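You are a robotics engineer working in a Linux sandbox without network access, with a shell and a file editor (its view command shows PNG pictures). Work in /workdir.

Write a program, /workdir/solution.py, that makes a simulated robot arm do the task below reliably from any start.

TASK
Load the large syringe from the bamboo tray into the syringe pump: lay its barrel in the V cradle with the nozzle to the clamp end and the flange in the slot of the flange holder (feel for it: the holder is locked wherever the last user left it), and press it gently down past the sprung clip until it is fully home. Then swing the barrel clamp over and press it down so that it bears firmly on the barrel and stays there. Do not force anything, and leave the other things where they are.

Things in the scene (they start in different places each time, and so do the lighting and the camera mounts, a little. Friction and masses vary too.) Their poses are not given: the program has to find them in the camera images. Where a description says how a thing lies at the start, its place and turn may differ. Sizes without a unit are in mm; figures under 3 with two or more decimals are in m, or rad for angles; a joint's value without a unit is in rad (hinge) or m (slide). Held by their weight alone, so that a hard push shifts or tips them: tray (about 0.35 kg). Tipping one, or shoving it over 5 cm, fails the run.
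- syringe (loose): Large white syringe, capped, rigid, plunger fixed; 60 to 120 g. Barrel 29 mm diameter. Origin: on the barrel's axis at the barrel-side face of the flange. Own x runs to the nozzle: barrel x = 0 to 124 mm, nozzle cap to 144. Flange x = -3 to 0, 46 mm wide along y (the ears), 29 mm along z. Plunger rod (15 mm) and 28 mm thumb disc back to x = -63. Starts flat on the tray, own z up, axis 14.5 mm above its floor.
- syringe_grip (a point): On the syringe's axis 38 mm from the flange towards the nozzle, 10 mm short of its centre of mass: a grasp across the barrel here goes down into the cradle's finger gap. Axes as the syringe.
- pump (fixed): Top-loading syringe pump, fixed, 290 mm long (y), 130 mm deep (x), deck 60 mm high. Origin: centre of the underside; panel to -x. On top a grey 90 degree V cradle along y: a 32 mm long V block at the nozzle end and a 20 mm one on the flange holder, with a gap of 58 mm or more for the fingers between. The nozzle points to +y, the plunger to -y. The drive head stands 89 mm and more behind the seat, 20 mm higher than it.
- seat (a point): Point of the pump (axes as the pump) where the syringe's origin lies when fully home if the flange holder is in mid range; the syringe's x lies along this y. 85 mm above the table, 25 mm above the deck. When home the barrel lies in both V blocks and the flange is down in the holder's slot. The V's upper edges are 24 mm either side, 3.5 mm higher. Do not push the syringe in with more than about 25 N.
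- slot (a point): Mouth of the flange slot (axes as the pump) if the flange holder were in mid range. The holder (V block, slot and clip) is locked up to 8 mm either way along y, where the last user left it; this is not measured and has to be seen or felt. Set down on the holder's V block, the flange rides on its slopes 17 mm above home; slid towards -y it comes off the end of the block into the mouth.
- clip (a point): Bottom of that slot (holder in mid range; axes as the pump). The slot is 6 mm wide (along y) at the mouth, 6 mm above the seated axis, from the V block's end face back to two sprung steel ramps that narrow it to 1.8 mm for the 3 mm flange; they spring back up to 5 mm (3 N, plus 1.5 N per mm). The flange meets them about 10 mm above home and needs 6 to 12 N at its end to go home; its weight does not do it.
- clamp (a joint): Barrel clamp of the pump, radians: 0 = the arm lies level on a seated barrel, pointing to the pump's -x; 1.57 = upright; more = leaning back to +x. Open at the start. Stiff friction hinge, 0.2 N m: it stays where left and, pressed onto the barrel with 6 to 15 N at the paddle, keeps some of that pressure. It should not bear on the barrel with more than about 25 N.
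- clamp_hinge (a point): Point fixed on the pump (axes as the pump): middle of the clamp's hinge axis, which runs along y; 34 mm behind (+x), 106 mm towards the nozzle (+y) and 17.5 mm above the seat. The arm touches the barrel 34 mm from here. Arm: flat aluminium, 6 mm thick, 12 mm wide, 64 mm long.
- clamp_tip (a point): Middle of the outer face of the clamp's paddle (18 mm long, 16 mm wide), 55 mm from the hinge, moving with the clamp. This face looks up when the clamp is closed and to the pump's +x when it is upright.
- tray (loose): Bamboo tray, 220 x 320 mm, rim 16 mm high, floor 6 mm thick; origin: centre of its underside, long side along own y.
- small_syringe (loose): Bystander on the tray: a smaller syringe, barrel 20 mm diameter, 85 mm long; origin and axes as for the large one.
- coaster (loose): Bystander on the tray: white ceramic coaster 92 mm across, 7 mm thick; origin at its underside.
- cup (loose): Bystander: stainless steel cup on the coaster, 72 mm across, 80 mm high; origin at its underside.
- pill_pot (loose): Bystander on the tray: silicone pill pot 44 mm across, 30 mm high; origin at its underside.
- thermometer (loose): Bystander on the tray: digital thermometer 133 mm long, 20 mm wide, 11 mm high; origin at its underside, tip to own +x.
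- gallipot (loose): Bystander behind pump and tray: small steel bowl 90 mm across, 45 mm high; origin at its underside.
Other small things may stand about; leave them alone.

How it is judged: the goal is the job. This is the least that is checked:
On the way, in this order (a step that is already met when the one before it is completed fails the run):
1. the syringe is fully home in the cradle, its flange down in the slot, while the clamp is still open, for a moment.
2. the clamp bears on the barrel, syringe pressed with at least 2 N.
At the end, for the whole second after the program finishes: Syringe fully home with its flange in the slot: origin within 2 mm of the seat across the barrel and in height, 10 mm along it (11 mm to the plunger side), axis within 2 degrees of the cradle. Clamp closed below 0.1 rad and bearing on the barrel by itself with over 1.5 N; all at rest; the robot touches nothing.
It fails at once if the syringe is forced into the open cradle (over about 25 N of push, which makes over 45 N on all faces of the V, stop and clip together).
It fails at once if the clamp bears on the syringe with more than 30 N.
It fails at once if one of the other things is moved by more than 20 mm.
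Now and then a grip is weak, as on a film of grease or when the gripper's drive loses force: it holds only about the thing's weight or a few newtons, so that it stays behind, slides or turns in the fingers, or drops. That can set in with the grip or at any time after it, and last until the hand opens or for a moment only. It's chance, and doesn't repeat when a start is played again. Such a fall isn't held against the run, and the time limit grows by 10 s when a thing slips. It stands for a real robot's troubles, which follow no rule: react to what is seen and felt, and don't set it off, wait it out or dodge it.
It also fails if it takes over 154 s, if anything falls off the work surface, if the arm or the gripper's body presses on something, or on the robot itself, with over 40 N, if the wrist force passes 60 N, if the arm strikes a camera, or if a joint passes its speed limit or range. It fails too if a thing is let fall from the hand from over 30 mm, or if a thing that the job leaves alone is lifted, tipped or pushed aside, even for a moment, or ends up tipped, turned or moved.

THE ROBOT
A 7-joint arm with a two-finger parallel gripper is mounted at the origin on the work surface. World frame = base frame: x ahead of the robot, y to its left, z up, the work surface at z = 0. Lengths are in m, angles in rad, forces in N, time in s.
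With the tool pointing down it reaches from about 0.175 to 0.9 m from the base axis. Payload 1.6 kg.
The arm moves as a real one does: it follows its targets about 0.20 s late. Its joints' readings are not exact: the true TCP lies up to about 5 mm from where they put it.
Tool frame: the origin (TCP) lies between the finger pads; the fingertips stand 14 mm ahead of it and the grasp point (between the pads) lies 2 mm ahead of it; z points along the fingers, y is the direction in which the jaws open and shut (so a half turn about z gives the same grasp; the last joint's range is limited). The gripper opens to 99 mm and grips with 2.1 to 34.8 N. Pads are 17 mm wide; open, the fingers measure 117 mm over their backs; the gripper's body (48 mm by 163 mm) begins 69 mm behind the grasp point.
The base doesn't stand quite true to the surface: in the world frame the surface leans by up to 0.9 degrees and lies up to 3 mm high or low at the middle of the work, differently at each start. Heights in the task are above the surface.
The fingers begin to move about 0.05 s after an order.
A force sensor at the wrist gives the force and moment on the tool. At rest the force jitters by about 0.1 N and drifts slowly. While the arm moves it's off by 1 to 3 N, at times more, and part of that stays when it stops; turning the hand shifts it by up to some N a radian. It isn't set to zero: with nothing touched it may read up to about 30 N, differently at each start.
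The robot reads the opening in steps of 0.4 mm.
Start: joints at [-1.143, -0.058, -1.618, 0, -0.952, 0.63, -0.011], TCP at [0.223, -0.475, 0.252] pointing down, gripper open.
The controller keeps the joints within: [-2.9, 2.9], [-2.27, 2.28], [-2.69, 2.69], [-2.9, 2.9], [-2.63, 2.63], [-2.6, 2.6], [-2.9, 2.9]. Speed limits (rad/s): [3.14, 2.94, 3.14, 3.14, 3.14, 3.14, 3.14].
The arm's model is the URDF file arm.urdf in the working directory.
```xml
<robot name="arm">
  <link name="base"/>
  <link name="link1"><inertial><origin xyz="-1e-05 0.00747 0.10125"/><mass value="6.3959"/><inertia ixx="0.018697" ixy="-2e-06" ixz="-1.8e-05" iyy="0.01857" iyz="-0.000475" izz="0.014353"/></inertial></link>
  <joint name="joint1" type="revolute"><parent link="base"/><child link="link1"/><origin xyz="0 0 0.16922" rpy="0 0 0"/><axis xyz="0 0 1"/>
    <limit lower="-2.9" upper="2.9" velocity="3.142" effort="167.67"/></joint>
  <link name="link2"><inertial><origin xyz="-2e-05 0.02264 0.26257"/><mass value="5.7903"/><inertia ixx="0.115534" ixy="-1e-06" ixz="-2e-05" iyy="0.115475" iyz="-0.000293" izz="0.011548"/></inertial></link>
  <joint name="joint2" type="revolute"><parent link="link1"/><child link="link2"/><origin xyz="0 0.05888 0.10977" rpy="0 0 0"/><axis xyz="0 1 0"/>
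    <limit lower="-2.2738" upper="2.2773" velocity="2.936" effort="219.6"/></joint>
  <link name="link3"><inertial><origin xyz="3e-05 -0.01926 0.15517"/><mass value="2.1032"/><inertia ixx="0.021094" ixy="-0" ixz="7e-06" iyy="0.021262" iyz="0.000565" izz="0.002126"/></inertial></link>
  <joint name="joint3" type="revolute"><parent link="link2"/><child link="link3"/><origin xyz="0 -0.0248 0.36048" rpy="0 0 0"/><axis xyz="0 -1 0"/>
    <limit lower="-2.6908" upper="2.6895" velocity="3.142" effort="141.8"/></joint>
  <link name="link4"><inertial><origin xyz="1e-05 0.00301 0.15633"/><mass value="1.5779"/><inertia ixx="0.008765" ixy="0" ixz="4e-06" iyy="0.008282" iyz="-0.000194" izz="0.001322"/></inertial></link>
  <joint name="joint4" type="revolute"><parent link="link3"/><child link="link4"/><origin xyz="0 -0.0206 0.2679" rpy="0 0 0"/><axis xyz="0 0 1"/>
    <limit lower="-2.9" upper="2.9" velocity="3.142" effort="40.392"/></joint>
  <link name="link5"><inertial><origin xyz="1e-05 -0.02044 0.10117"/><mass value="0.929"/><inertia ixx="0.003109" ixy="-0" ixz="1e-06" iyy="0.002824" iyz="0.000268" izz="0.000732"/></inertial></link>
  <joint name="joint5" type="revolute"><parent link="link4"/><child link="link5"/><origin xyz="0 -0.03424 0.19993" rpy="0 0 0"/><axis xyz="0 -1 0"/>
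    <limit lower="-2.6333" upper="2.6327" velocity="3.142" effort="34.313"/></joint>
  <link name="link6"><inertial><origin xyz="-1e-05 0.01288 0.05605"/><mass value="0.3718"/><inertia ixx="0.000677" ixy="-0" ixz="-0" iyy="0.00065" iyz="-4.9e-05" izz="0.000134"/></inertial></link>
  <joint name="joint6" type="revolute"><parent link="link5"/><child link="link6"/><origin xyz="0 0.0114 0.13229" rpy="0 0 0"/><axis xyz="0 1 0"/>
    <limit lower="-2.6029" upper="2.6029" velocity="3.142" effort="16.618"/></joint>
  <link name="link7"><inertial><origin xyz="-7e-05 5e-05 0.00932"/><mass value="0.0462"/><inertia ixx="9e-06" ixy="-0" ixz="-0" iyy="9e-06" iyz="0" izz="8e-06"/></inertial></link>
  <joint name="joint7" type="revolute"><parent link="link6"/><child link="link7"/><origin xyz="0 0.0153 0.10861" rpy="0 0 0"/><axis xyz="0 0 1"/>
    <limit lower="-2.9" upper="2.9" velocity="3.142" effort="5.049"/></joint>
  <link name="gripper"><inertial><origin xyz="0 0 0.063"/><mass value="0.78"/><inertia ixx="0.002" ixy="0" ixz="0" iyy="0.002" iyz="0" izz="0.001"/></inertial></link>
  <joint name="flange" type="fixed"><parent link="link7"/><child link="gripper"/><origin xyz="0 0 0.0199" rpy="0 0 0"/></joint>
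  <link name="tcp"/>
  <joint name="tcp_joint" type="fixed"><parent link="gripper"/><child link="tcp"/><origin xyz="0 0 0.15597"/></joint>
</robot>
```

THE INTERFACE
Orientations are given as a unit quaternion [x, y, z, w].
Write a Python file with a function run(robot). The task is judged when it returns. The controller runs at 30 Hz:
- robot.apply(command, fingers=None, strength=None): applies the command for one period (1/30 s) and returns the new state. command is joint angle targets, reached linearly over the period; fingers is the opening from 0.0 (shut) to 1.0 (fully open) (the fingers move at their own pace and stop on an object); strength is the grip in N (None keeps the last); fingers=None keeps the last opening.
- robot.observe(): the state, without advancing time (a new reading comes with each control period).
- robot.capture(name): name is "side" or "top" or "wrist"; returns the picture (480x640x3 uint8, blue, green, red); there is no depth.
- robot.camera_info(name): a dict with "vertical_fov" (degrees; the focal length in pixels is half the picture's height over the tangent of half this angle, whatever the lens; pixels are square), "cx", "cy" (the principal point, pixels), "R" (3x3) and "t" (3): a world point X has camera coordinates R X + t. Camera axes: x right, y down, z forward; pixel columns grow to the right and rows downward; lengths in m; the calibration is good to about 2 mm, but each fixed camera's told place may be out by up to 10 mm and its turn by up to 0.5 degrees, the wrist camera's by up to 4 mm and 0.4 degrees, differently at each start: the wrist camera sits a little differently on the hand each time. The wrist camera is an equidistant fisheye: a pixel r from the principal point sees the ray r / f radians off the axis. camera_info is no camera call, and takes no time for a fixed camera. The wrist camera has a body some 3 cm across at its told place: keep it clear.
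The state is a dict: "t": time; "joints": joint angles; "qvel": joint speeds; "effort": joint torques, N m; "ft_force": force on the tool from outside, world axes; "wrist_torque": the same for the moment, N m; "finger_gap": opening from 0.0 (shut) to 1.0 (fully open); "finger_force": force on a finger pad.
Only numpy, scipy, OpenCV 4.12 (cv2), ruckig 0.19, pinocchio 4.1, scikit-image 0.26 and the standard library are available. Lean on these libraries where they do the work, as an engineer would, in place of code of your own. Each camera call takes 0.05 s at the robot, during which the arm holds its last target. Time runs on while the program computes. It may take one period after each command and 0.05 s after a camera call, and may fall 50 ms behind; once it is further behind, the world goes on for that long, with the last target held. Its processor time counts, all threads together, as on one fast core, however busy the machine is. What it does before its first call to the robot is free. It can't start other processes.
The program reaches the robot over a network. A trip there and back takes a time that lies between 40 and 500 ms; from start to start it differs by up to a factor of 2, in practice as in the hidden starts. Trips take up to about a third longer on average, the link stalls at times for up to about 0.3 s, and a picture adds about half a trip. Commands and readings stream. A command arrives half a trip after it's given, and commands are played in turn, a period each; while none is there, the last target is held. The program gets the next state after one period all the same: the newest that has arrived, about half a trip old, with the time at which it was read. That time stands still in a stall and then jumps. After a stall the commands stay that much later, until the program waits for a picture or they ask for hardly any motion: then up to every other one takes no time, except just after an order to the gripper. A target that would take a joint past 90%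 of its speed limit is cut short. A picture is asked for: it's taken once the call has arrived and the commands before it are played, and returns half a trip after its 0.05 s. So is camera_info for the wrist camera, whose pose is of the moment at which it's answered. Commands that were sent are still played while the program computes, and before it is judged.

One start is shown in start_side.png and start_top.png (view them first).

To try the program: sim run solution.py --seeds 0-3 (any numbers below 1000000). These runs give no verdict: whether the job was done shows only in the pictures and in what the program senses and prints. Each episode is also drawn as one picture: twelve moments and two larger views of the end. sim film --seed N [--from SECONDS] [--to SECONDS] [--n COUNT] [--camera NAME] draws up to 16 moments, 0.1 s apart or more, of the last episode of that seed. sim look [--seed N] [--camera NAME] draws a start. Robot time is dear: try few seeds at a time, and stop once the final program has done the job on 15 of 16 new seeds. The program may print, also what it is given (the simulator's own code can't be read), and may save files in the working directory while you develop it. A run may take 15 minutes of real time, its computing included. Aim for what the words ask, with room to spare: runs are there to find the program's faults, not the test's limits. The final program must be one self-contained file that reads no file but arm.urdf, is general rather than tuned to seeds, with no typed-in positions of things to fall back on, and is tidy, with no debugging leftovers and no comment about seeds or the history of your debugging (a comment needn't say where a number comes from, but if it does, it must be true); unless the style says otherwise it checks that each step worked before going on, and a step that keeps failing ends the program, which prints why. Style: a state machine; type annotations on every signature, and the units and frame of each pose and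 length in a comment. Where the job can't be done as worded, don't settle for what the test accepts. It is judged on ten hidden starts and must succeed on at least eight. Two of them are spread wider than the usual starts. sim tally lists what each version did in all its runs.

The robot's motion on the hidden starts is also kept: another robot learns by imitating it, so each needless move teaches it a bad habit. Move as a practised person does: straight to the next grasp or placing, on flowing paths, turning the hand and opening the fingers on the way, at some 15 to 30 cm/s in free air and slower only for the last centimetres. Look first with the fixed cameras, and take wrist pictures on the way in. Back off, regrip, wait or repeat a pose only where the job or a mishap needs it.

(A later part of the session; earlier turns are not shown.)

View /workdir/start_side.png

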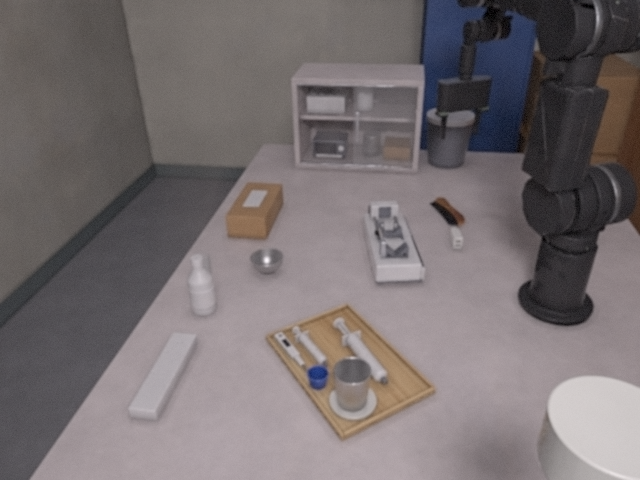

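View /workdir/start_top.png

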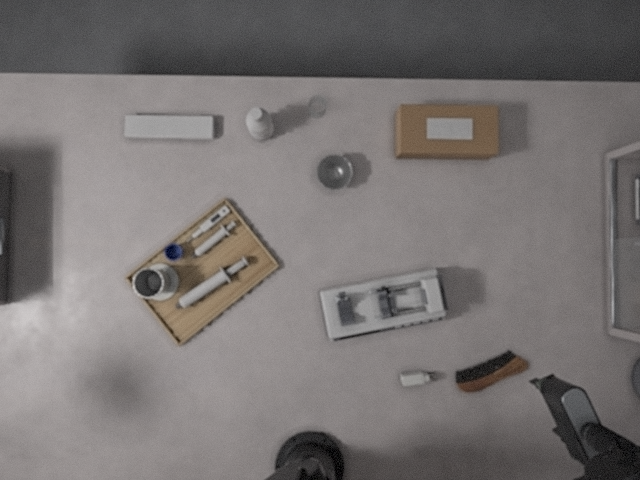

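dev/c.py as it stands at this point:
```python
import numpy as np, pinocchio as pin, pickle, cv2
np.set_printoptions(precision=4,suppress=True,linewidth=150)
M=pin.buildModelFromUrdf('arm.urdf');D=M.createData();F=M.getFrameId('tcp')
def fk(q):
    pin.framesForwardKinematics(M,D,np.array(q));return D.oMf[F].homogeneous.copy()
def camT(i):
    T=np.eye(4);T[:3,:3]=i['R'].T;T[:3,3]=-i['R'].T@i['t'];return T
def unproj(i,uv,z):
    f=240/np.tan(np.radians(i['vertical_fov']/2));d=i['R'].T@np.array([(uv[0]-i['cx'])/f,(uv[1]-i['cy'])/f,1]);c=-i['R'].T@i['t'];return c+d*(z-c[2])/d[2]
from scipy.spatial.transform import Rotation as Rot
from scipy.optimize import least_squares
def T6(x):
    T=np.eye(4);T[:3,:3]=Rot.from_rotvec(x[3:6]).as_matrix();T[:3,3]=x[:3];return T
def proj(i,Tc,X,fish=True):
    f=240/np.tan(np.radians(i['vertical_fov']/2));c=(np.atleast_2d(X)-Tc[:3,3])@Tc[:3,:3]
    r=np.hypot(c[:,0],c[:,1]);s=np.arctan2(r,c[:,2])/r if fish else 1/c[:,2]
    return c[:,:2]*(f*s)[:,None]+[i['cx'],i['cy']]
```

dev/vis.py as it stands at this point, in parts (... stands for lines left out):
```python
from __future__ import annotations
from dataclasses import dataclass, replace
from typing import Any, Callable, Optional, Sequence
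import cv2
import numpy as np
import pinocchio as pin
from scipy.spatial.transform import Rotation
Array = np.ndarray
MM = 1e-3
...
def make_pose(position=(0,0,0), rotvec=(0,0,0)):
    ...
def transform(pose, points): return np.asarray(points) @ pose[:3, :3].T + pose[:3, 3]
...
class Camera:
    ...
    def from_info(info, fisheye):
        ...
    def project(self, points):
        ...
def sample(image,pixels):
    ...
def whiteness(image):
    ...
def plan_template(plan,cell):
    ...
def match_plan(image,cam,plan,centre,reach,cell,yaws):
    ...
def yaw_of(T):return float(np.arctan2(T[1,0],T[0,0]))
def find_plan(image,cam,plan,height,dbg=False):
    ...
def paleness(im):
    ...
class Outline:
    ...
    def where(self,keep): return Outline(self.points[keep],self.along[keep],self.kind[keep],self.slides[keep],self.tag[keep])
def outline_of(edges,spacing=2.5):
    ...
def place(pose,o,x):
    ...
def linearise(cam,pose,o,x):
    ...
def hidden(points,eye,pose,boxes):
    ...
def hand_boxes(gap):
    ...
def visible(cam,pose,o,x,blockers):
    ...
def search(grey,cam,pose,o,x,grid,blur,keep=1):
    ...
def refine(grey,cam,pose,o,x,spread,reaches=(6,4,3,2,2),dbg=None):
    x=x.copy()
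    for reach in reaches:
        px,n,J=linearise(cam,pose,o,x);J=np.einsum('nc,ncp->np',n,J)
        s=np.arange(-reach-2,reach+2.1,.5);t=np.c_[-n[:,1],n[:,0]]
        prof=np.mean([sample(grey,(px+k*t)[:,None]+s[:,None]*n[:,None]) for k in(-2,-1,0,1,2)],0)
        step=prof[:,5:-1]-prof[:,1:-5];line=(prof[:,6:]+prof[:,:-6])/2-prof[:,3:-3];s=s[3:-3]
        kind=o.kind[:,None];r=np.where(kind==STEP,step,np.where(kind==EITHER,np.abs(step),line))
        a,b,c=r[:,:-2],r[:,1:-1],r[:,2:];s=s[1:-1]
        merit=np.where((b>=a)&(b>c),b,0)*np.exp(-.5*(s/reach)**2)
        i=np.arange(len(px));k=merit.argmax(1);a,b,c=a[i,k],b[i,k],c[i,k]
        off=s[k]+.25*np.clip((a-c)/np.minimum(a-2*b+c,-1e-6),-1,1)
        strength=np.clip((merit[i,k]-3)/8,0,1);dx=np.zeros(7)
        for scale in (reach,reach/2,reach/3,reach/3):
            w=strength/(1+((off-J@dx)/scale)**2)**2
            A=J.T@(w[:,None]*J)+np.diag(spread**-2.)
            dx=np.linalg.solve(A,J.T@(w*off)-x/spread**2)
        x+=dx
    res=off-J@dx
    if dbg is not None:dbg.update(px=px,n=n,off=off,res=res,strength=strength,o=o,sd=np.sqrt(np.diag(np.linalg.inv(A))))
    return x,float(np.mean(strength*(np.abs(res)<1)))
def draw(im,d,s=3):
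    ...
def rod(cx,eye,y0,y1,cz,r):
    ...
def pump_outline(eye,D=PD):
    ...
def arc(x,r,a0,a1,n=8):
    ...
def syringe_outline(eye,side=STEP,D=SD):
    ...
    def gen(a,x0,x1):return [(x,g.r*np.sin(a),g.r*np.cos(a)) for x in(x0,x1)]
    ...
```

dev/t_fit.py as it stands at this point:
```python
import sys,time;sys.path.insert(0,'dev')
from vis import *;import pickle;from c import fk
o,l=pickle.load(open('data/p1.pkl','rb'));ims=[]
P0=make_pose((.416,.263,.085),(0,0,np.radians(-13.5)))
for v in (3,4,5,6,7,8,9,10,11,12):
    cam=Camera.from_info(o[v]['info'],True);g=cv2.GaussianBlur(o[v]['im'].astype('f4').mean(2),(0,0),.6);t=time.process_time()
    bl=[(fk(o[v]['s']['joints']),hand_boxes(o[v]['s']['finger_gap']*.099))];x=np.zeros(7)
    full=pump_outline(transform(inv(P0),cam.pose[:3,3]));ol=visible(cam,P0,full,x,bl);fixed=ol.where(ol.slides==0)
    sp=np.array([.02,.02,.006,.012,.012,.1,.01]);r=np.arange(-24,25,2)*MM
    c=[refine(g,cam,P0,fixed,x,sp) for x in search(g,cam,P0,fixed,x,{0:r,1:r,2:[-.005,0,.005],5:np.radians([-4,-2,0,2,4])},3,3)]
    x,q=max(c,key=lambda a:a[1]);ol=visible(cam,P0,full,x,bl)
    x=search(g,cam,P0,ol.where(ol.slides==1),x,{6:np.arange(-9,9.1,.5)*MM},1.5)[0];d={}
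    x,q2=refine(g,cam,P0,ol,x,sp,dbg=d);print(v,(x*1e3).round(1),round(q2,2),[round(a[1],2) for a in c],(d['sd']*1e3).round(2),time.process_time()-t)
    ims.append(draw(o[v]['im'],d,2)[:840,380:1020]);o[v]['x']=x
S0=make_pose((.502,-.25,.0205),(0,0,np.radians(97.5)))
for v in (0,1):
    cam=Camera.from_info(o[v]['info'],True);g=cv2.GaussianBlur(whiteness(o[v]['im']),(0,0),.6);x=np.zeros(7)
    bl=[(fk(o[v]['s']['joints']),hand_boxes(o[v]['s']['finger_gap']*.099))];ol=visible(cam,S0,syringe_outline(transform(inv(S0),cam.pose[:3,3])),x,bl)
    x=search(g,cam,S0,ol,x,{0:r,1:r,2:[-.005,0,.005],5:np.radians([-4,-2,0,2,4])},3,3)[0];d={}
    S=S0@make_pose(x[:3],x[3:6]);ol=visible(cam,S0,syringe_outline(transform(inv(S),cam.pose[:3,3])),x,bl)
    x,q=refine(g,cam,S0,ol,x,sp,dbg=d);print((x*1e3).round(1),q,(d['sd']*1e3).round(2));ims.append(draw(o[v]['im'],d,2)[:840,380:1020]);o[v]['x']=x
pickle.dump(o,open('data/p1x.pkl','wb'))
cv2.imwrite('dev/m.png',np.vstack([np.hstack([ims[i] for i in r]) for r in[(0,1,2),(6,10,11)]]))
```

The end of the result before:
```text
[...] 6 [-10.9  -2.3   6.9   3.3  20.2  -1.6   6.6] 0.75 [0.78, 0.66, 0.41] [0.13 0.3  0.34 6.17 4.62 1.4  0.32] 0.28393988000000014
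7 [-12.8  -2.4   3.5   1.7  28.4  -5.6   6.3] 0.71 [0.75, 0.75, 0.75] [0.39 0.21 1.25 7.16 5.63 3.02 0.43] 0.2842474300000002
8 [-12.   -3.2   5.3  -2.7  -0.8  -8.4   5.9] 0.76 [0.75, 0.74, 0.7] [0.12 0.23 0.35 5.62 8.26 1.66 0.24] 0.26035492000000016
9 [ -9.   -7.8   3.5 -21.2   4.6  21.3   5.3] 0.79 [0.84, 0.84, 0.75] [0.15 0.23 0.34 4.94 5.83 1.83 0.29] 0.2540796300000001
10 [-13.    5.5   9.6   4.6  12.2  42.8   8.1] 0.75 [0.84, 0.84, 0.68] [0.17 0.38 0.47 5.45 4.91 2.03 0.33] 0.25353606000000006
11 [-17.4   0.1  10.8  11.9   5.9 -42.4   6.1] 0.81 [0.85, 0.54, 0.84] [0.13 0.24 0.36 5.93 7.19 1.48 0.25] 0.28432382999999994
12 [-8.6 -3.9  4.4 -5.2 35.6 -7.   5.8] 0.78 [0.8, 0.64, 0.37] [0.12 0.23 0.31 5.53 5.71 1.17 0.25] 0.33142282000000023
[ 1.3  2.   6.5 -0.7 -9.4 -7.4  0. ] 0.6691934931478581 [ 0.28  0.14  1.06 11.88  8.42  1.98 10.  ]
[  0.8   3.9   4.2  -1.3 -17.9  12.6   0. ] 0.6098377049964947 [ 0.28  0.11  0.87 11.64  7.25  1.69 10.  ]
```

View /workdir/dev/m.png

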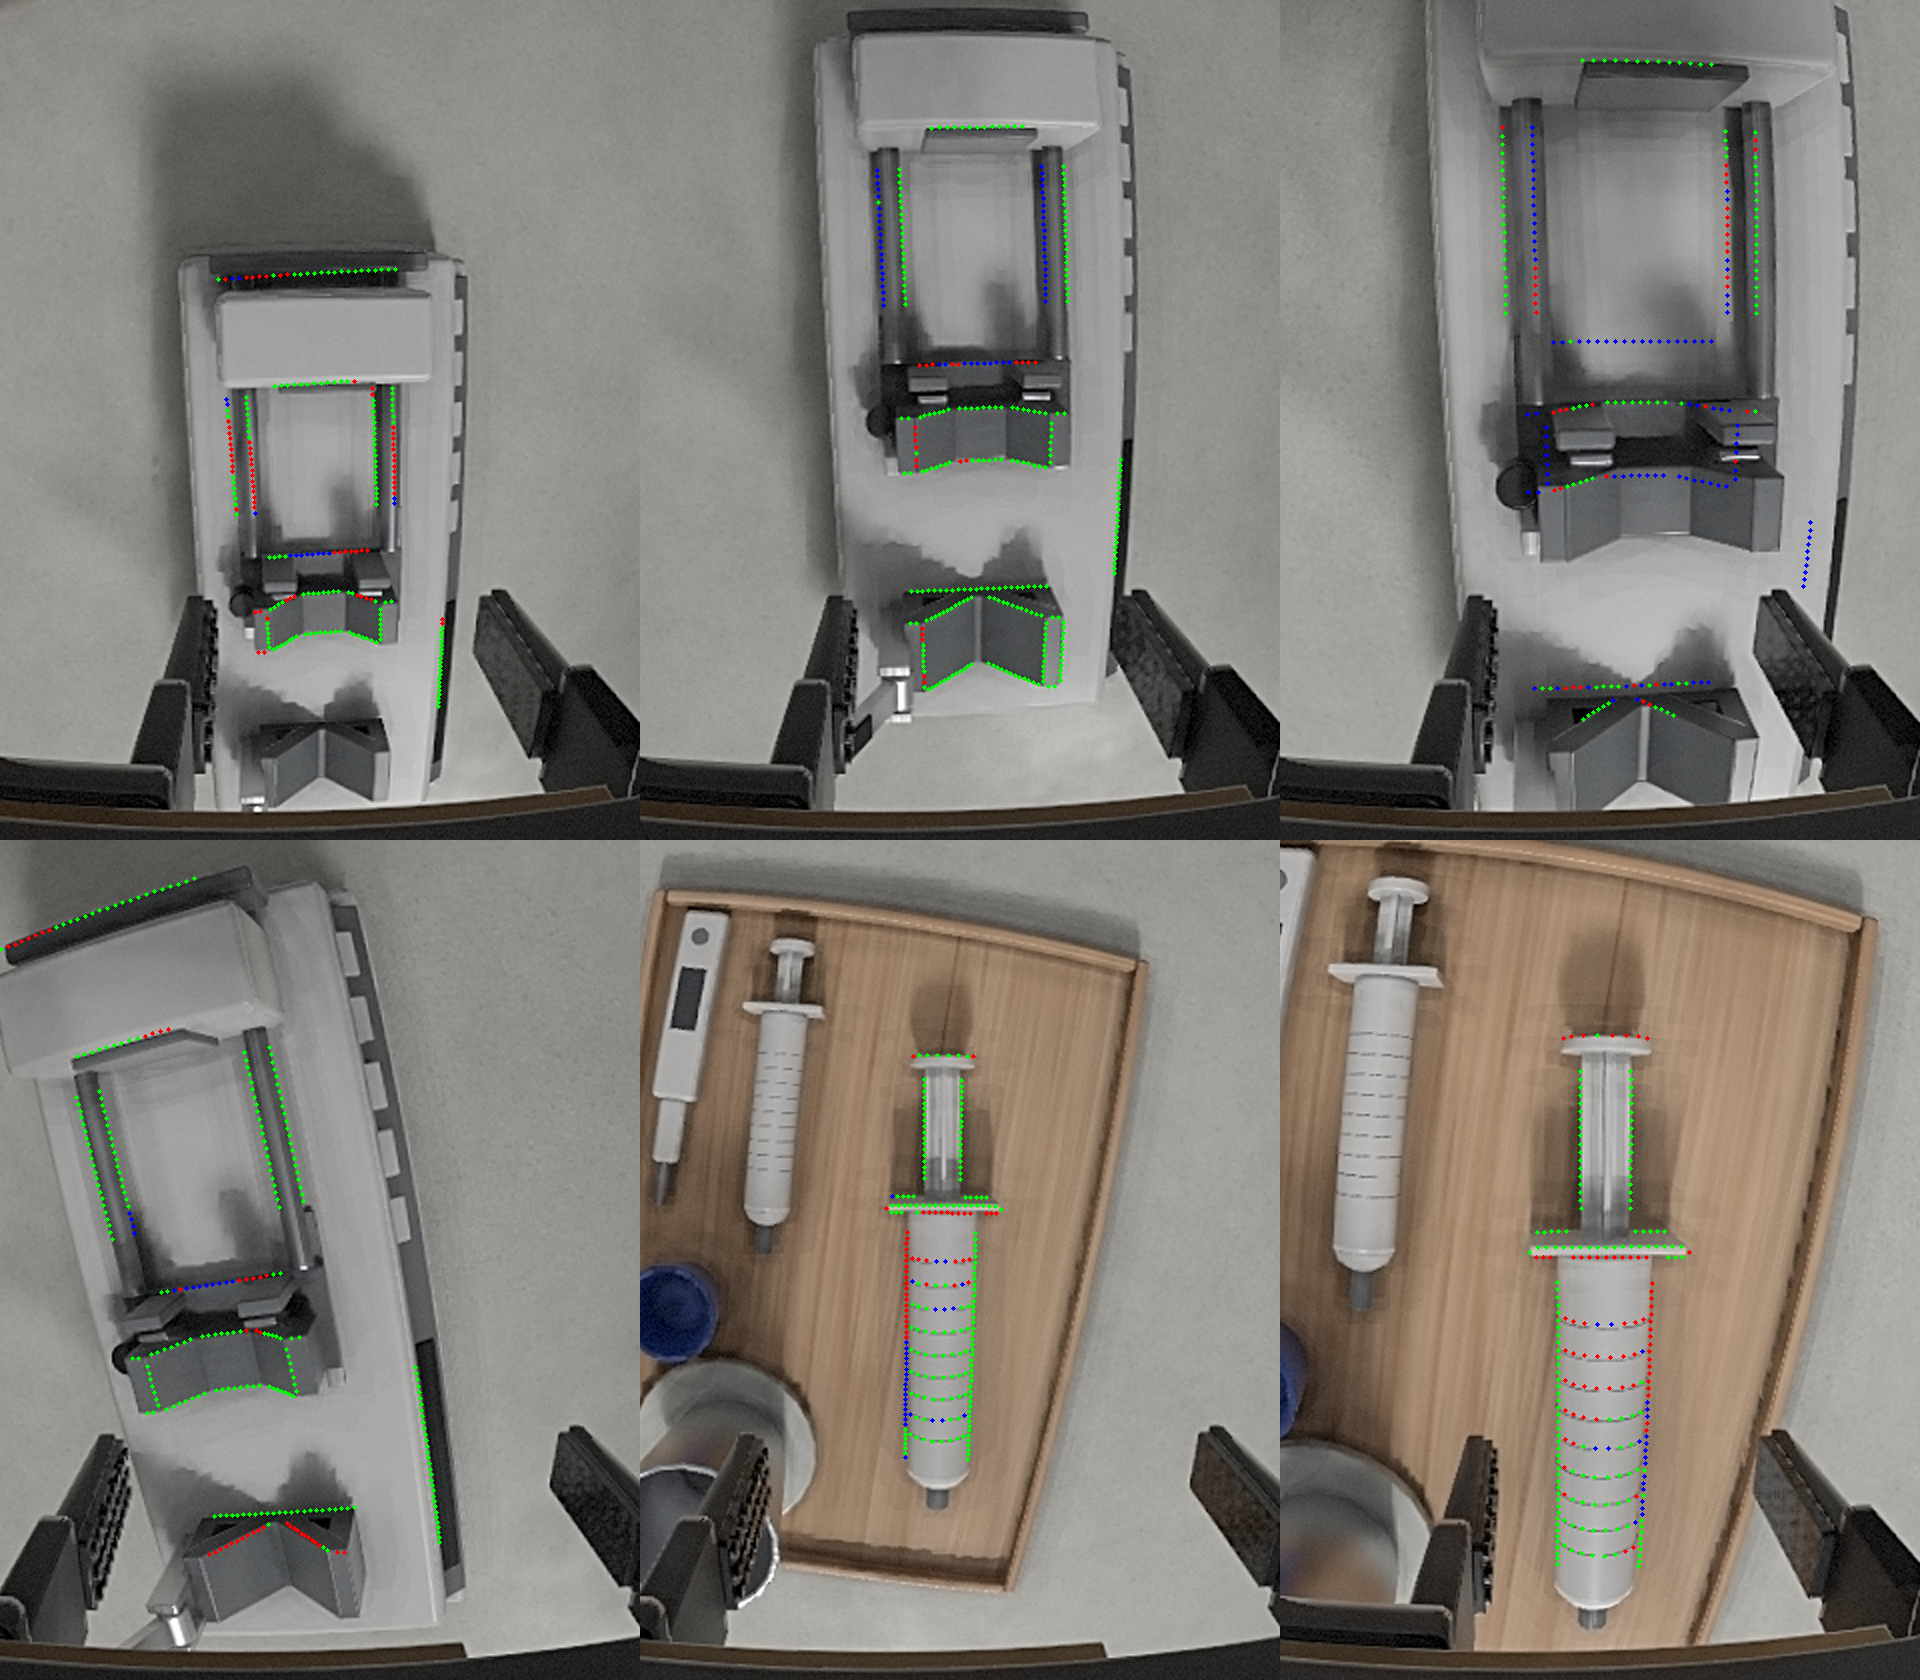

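```bash
cd /workdir; sed -i 's/spacing=2.5/spacing=2.47/' dev/vis.py; cat > dev/dims.py <<'E'
import sys,time;sys.path.insert(0,'dev')
from vis import *;import pickle;from c import fk
def joint(views,build,D,free,sp,iters=8,prior=2.):
    # views: dict(g,cam,pose,x,bl)
    D=dict(D);D0=dict(D)
    for it in range(iters):
        nv=len(views);A=np.zeros((7*nv+len(free),)*2);b=np.zeros(len(A));stats={}
        for k,v in enumerate(views):
            cam,P=v['cam'],v['pose'];x=v['x'];eye=transform(inv(P@make_pose(x[:3],x[3:6])),cam.pose[:3,3]);bd=v.get('build',build);full=bd(eye,D)
            pts=place(P,full,x);px=cam.project(pts);keep=np.all((px>6)&(px<[634,474]),axis=1)
            for p,bb in v['bl']:keep&=~hidden(pts,cam.pose[:3,3],p,bb)
            o=full.where(keep);d={};reach=5 if it<3 else 3
            _,q=refine(v['g'],cam,P,o,x,sp,(reach,),d);v['d']=d;v['q']=q
            px,n,J=linearise(cam,P,o,x);J=np.einsum('nc,ncp->np',n,J)
            JD=np.array([((cam.project(place(P,bd(eye,{**D,f:D[f]+1e-4}).where(keep),x))-px)*n).sum(1)/1e-4 for f in free]).T
            w=d['strength']/(1+(d['res']/(reach/2))**2)**2;F=np.zeros((len(w),len(A)));F[:,7*k:7*k+7]=J;F[:,7*nv:]=JD
            A+=F.T@(w[:,None]*F);b+=F.T@(w*d['off']);A[7*k:7*k+7,7*k:7*k+7]+=np.diag(sp**-2.);b[7*k:7*k+7]-=x/sp**2
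            for t,r,s in zip(o.tag,d['res'],d['strength']):stats.setdefault(int(t),[]).append((r,s))
        for j,f in enumerate(free):A[7*nv+j,7*nv+j]+=prior**-2;b[7*nv+j]-=(D[f]-D0[f])/prior**2
        dx=np.linalg.solve(A,b)
        for k,v in enumerate(views):v['x']=v['x']+dx[7*k:7*k+7]
        for j,f in enumerate(free):D[f]+=dx[7*nv+j]
    print({k:round(float(v),2) for k,v in D.items()})
    for t,a in sorted(stats.items()):a=np.array(a);print(t,len(a),'med %.2f inl %.2f'%(np.median(a[:,0]),np.mean((abs(a[:,0])<1)*a[:,1])),end=' | ')
    print()
    return D
if __name__=='__main__':
    o=pickle.load(open('data/p1x.pkl','rb'));o[5]['x']=np.array([-11.8,-1.4,3.4,0,10,0,6])*MM
    P0=make_pose((.416,.263,.085),(0,0,np.radians(-13.5)));sp=np.array([.02,.02,.006,.012,.012,.1,.01])
    mk=lambda v,P,g:dict(g=cv2.GaussianBlur(g,(0,0),.6),cam=Camera.from_info(v['info'],True),pose=P,x=v['x'],bl=[(fk(v['s']['joints']),hand_boxes(v['s']['finger_gap']*.099))],im=v['im'])
    V=[mk(v,P0,v['im'].astype('f4').mean(2)) for v in o[4:]]
    joint(V,pump_outline,{**PD,'rodx':30.5,'rodr':4.3},[k for k in PD if k not in('hl','platew','nbw')],sp,12)
    for v in V:print((v['x']*1e3).round(1),round(v['q'],2))
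    S0=make_pose((.502,-.25,.0205),(0,0,np.radians(97.5)));W=[mk(v,S0,whiteness(v['im'])) for v in o[:3]] if 0 else [mk(v,S0,whiteness(v['im'])) for v in o[:2]]
    joint(W,lambda e,D:syringe_outline(e,STEP,D),SD,['r','ring0','pitch','rodw','discf','fw'],sp)
    for v in W:print((v['x']*1e3).round(1),round(v['q'],2))
    ims=[draw(v['im'],v['d'],2)[:840,380:1020] for v in V[:3]+V[5:6]+W]
    cv2.imwrite('dev/m.png',np.vstack([np.hstack(ims[:3]),np.hstack(ims[3:])]))
E
python dev/dims.py
```

View /workdir/dev/m.png

```text
{'W': 31.67, 'rodx': 30.38, 'rodz': -17.15, 'rodr': 4.2, 'basey': -17.71, 'basez': -13.62, 'flatz': -10.72, 'platey': -93.04, 'platez': 16.25, 'platew': 17.0, 'scrx': -61.9, 'scrz': -30.71, 'scro': -66.0, 'scroz': -50.0, 'endy': -135.45, 'endz': 15.59, 'nbz': -25.95, 'nbw': 31.0, 'hl': 20.0, 'posty': -14.5, 'postz': 9.5}
0 225 med 0.04 inl 0.83 | 1 103 med -0.04 inl 0.97 | 2 84 med 0.03 inl 1.00 | 3 85 med -0.02 inl 0.89 | 4 122 med 0.16 inl 0.90 | 5 117 med -0.03 inl 0.98 | 6 234 med -0.11 inl 0.90 | 7 261 med 0.16 inl 0.96 | 8 171 med -0.10 inl 0.43 | 9 63 med -1.54 inl 0.17 | 10 63 med -0.10 inl 0.98 | 11 77 med -0.61 inl 0.68 | 12 84 med 0.18 inl 0.98 | 13 176 med -0.03 inl 0.71 | 14 176 med 0.01 inl 0.77 | 15 176 med -0.28 inl 0.46 | 16 176 med -0.07 inl 0.99 | 17 91 med 0.01 inl 1.00 | 18 258 med 0.00 inl 1.00 | 19 63 med -0.01 inl 0.86 | 
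[-12.1  -0.5   1.1   5.8   1.3  -4.5   5.6] 0.79
[-10.9   0.    6.2 -28.8   2.6   5.    4. ] 0.71
[-11.5  -0.3   3.    4.9  -2.7  -4.6   5.5] 0.82
[-12.8  -2.2   1.1   3.    2.5  -4.6   5.6] 0.75
[-11.4  -2.8   3.    7.2  -0.7  -6.7   5.6] 0.89
[ -7.2  -6.6  -0.6   2.5 -26.4  14.2   5.4] 0.92
[-10.3   9.3   2.9  -1.6 -18.6  32.5   5.6] 0.85
[-16.7   0.5   8.7  21.3  26.4 -37.4   5.7] 0.88
[ -8.5  -3.2   1.7   4.3   0.3 -12.5   5.4] 0.81
{'r': 13.78, 'ring0': 22.4, 'pitch': 10.12, 'disc': -63.0, 'discf': -60.0, 'discr': 14.0, 'rodw': 7.45, 'end': 120.0, 'fw': 22.71, 'fh': 14.5, 'fb': -3.0}
0 86 med 0.01 inl 0.99 | 1 87 med 0.09 inl 0.99 | 2 36 med 0.01 inl 1.00 | 3 36 med -0.01 inl 1.00 | 4 8 med 0.27 inl 1.00 | 5 8 med 0.28 inl 1.00 | 6 36 med 0.33 inl 1.00 | 7 20 med 0.52 inl 1.00 | 8 16 med -0.14 inl 1.00 | 9 10 med 0.22 inl 1.00 | 10 10 med 0.32 inl 0.80 | 11 16 med -0.05 inl 0.85 | 12 16 med -0.02 inl 0.89 | 13 16 med 0.06 inl 0.70 | 14 16 med -0.01 inl 0.96 | 15 16 med 0.03 inl 0.82 | 16 16 med -0.04 inl 0.88 | 17 16 med -0.06 inl 0.95 | 18 16 med 0.04 inl 0.73 | 19 16 med -0.01 inl 0.93 | 
[ 1.7  2.9 -0.5 -0.7 -6.9  4.5  0. ] 0.93
[ 1.2  3.9  0.  -1.5 -9.   4.1  0. ] 0.97
```

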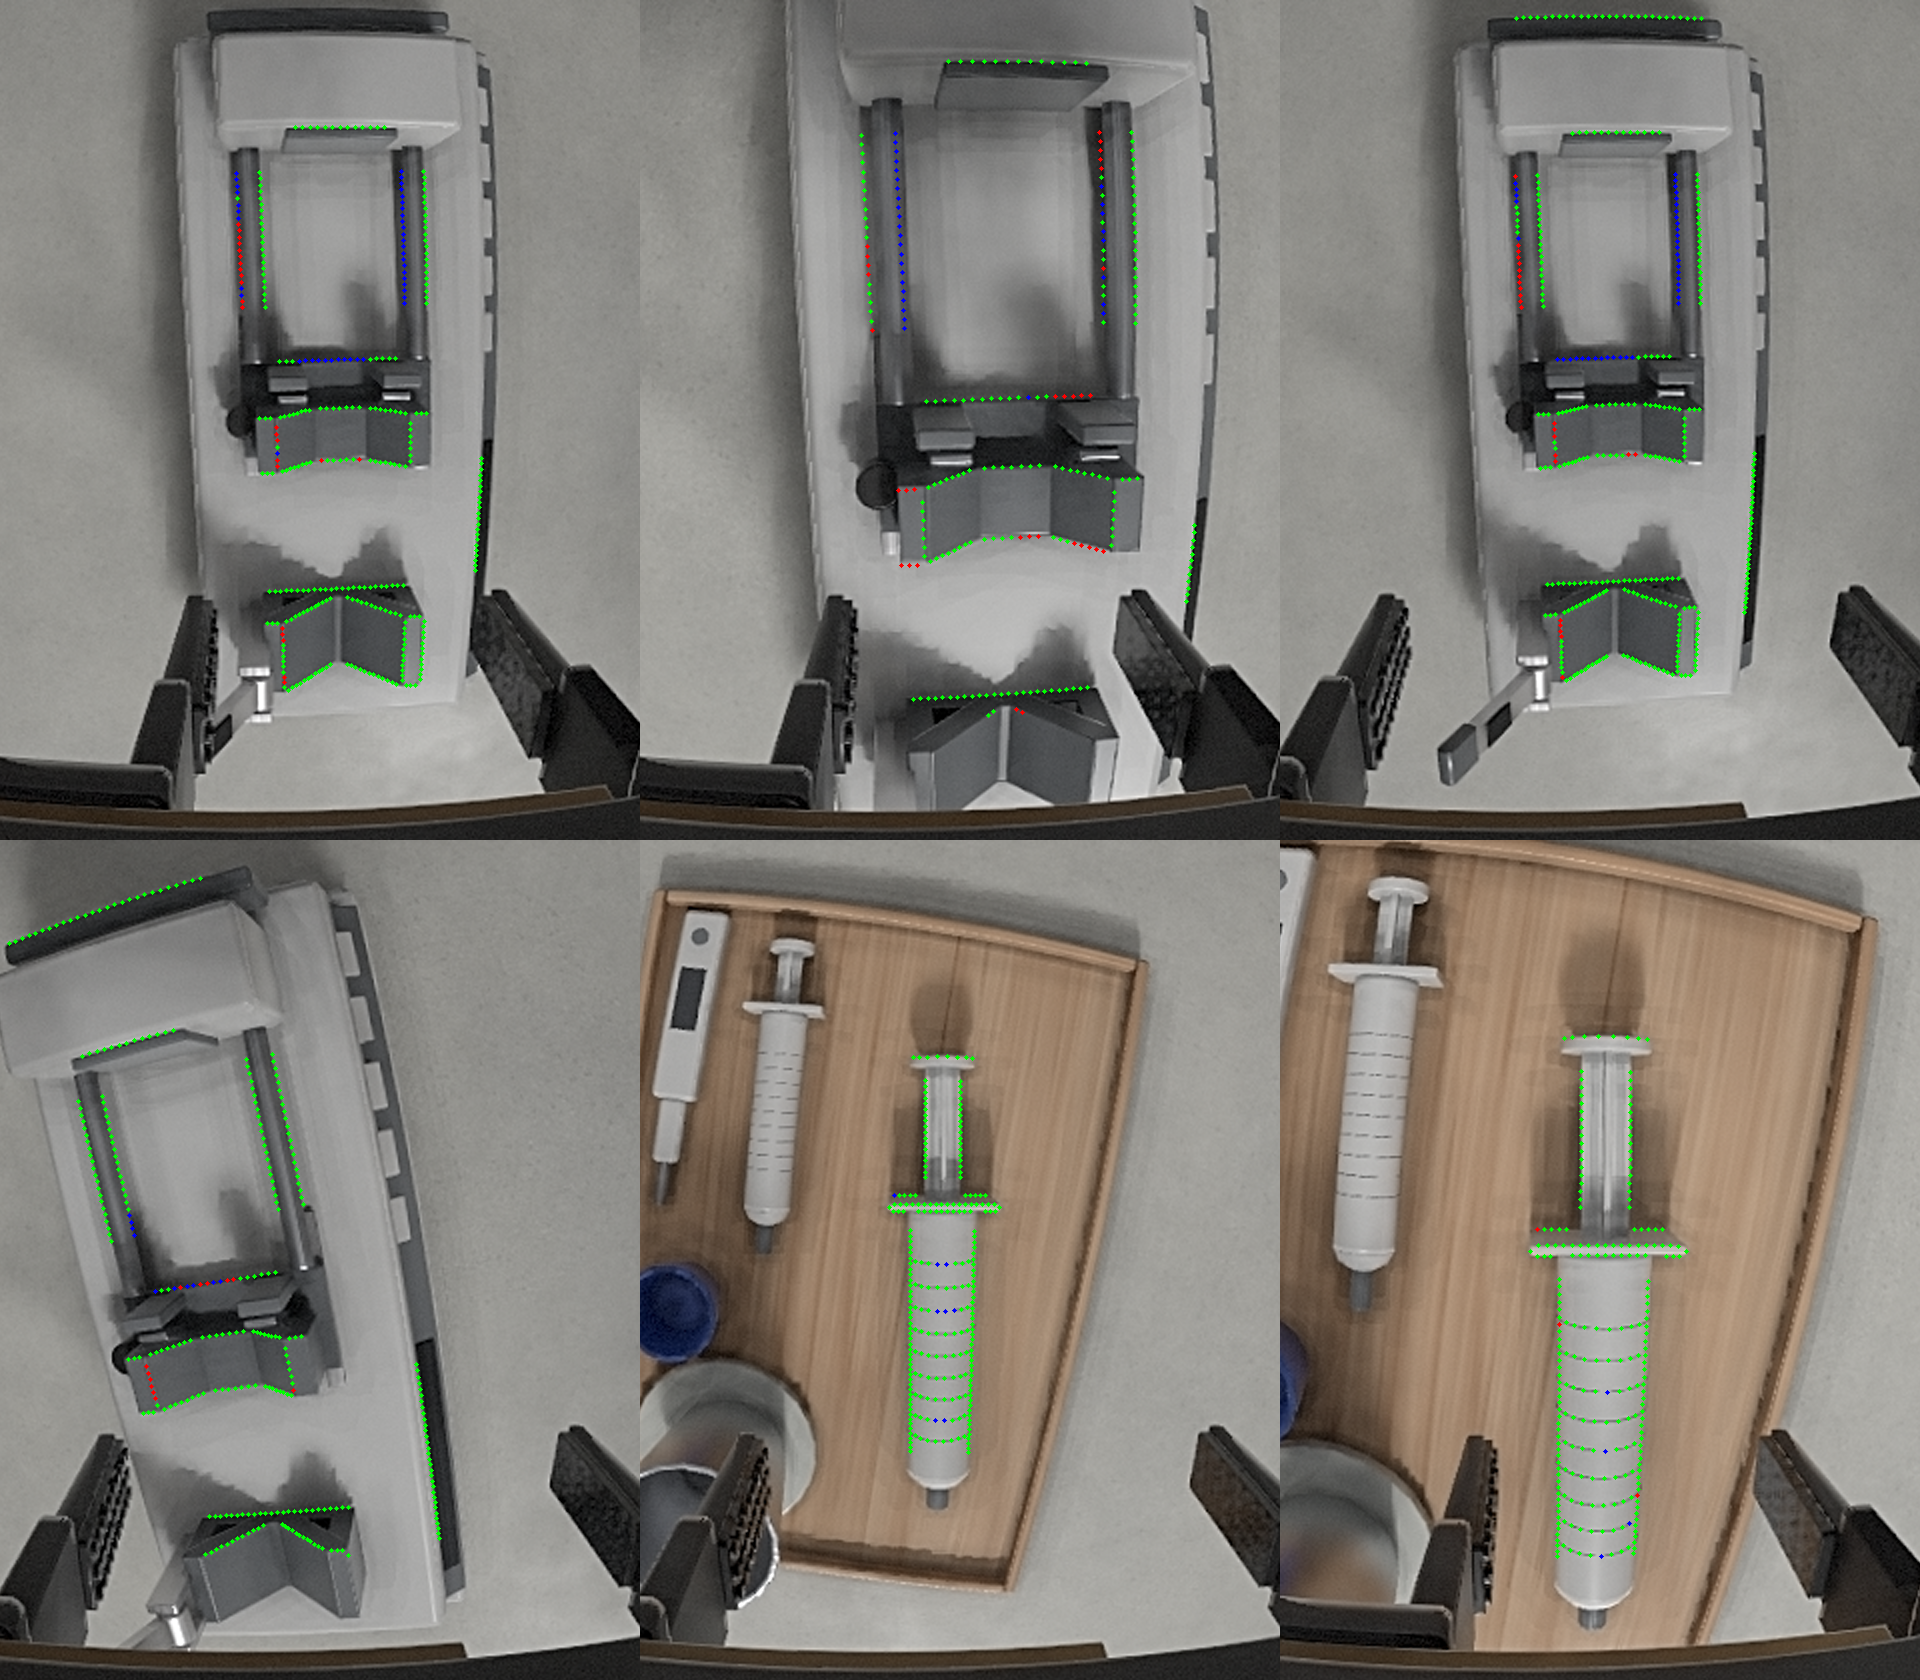

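```bash
cd /workdir; cat > dev/t_cup.py <<'E'
import sys,time;sys.path.insert(0,'dev')
from vis import *;import pickle
d=pickle.load(open(f'data/s2.pkl','rb'));cam=Camera.from_info(d['top_info'],False);R=[]
for s in list(range(16))+list(range(100,180)):
    im=cv2.imread(f'data/look/{s}.png') if s>99 else pickle.load(open(f'data/s{s}.pkl','rb'))['top']
    S,ss=find_plan(paleness(im),cam,SYR_PLAN,.023)
    out=[]
    x,y=np.meshgrid(np.arange(-80,190,1.65),np.arange(-130,130,1.65));g=np.dstack([x,y,0*x])*MM
    g=transform(S,g);px=cam.project(g);v=sample(im,px).copy()
    def poly(pts,c):
        p=cam.project(transform(S,np.array(pts)*MM));idx=[np.unravel_index(((px-q)**2).sum(-1).argmin(),x.shape)[::-1] for q in p];cv2.polylines(v,[np.array(idx,'i4')],1,c)
    poly([(44+a,b,70) for a,b in[(-24,-82),(24,-82),(24,82),(-24,82)]],(0,0,255));poly([(44+a,b,0) for a,b in[(-9,-37),(9,-37),(9,37),(-9,37)]],(0,255,0))
    R.append(v)
cv2.imwrite('dev/m.png',np.vstack([np.hstack(R[i*12:i*12+12]) for i in range(8)]))
E
python dev/t_cup.py
```

View /workdir/dev/m.png

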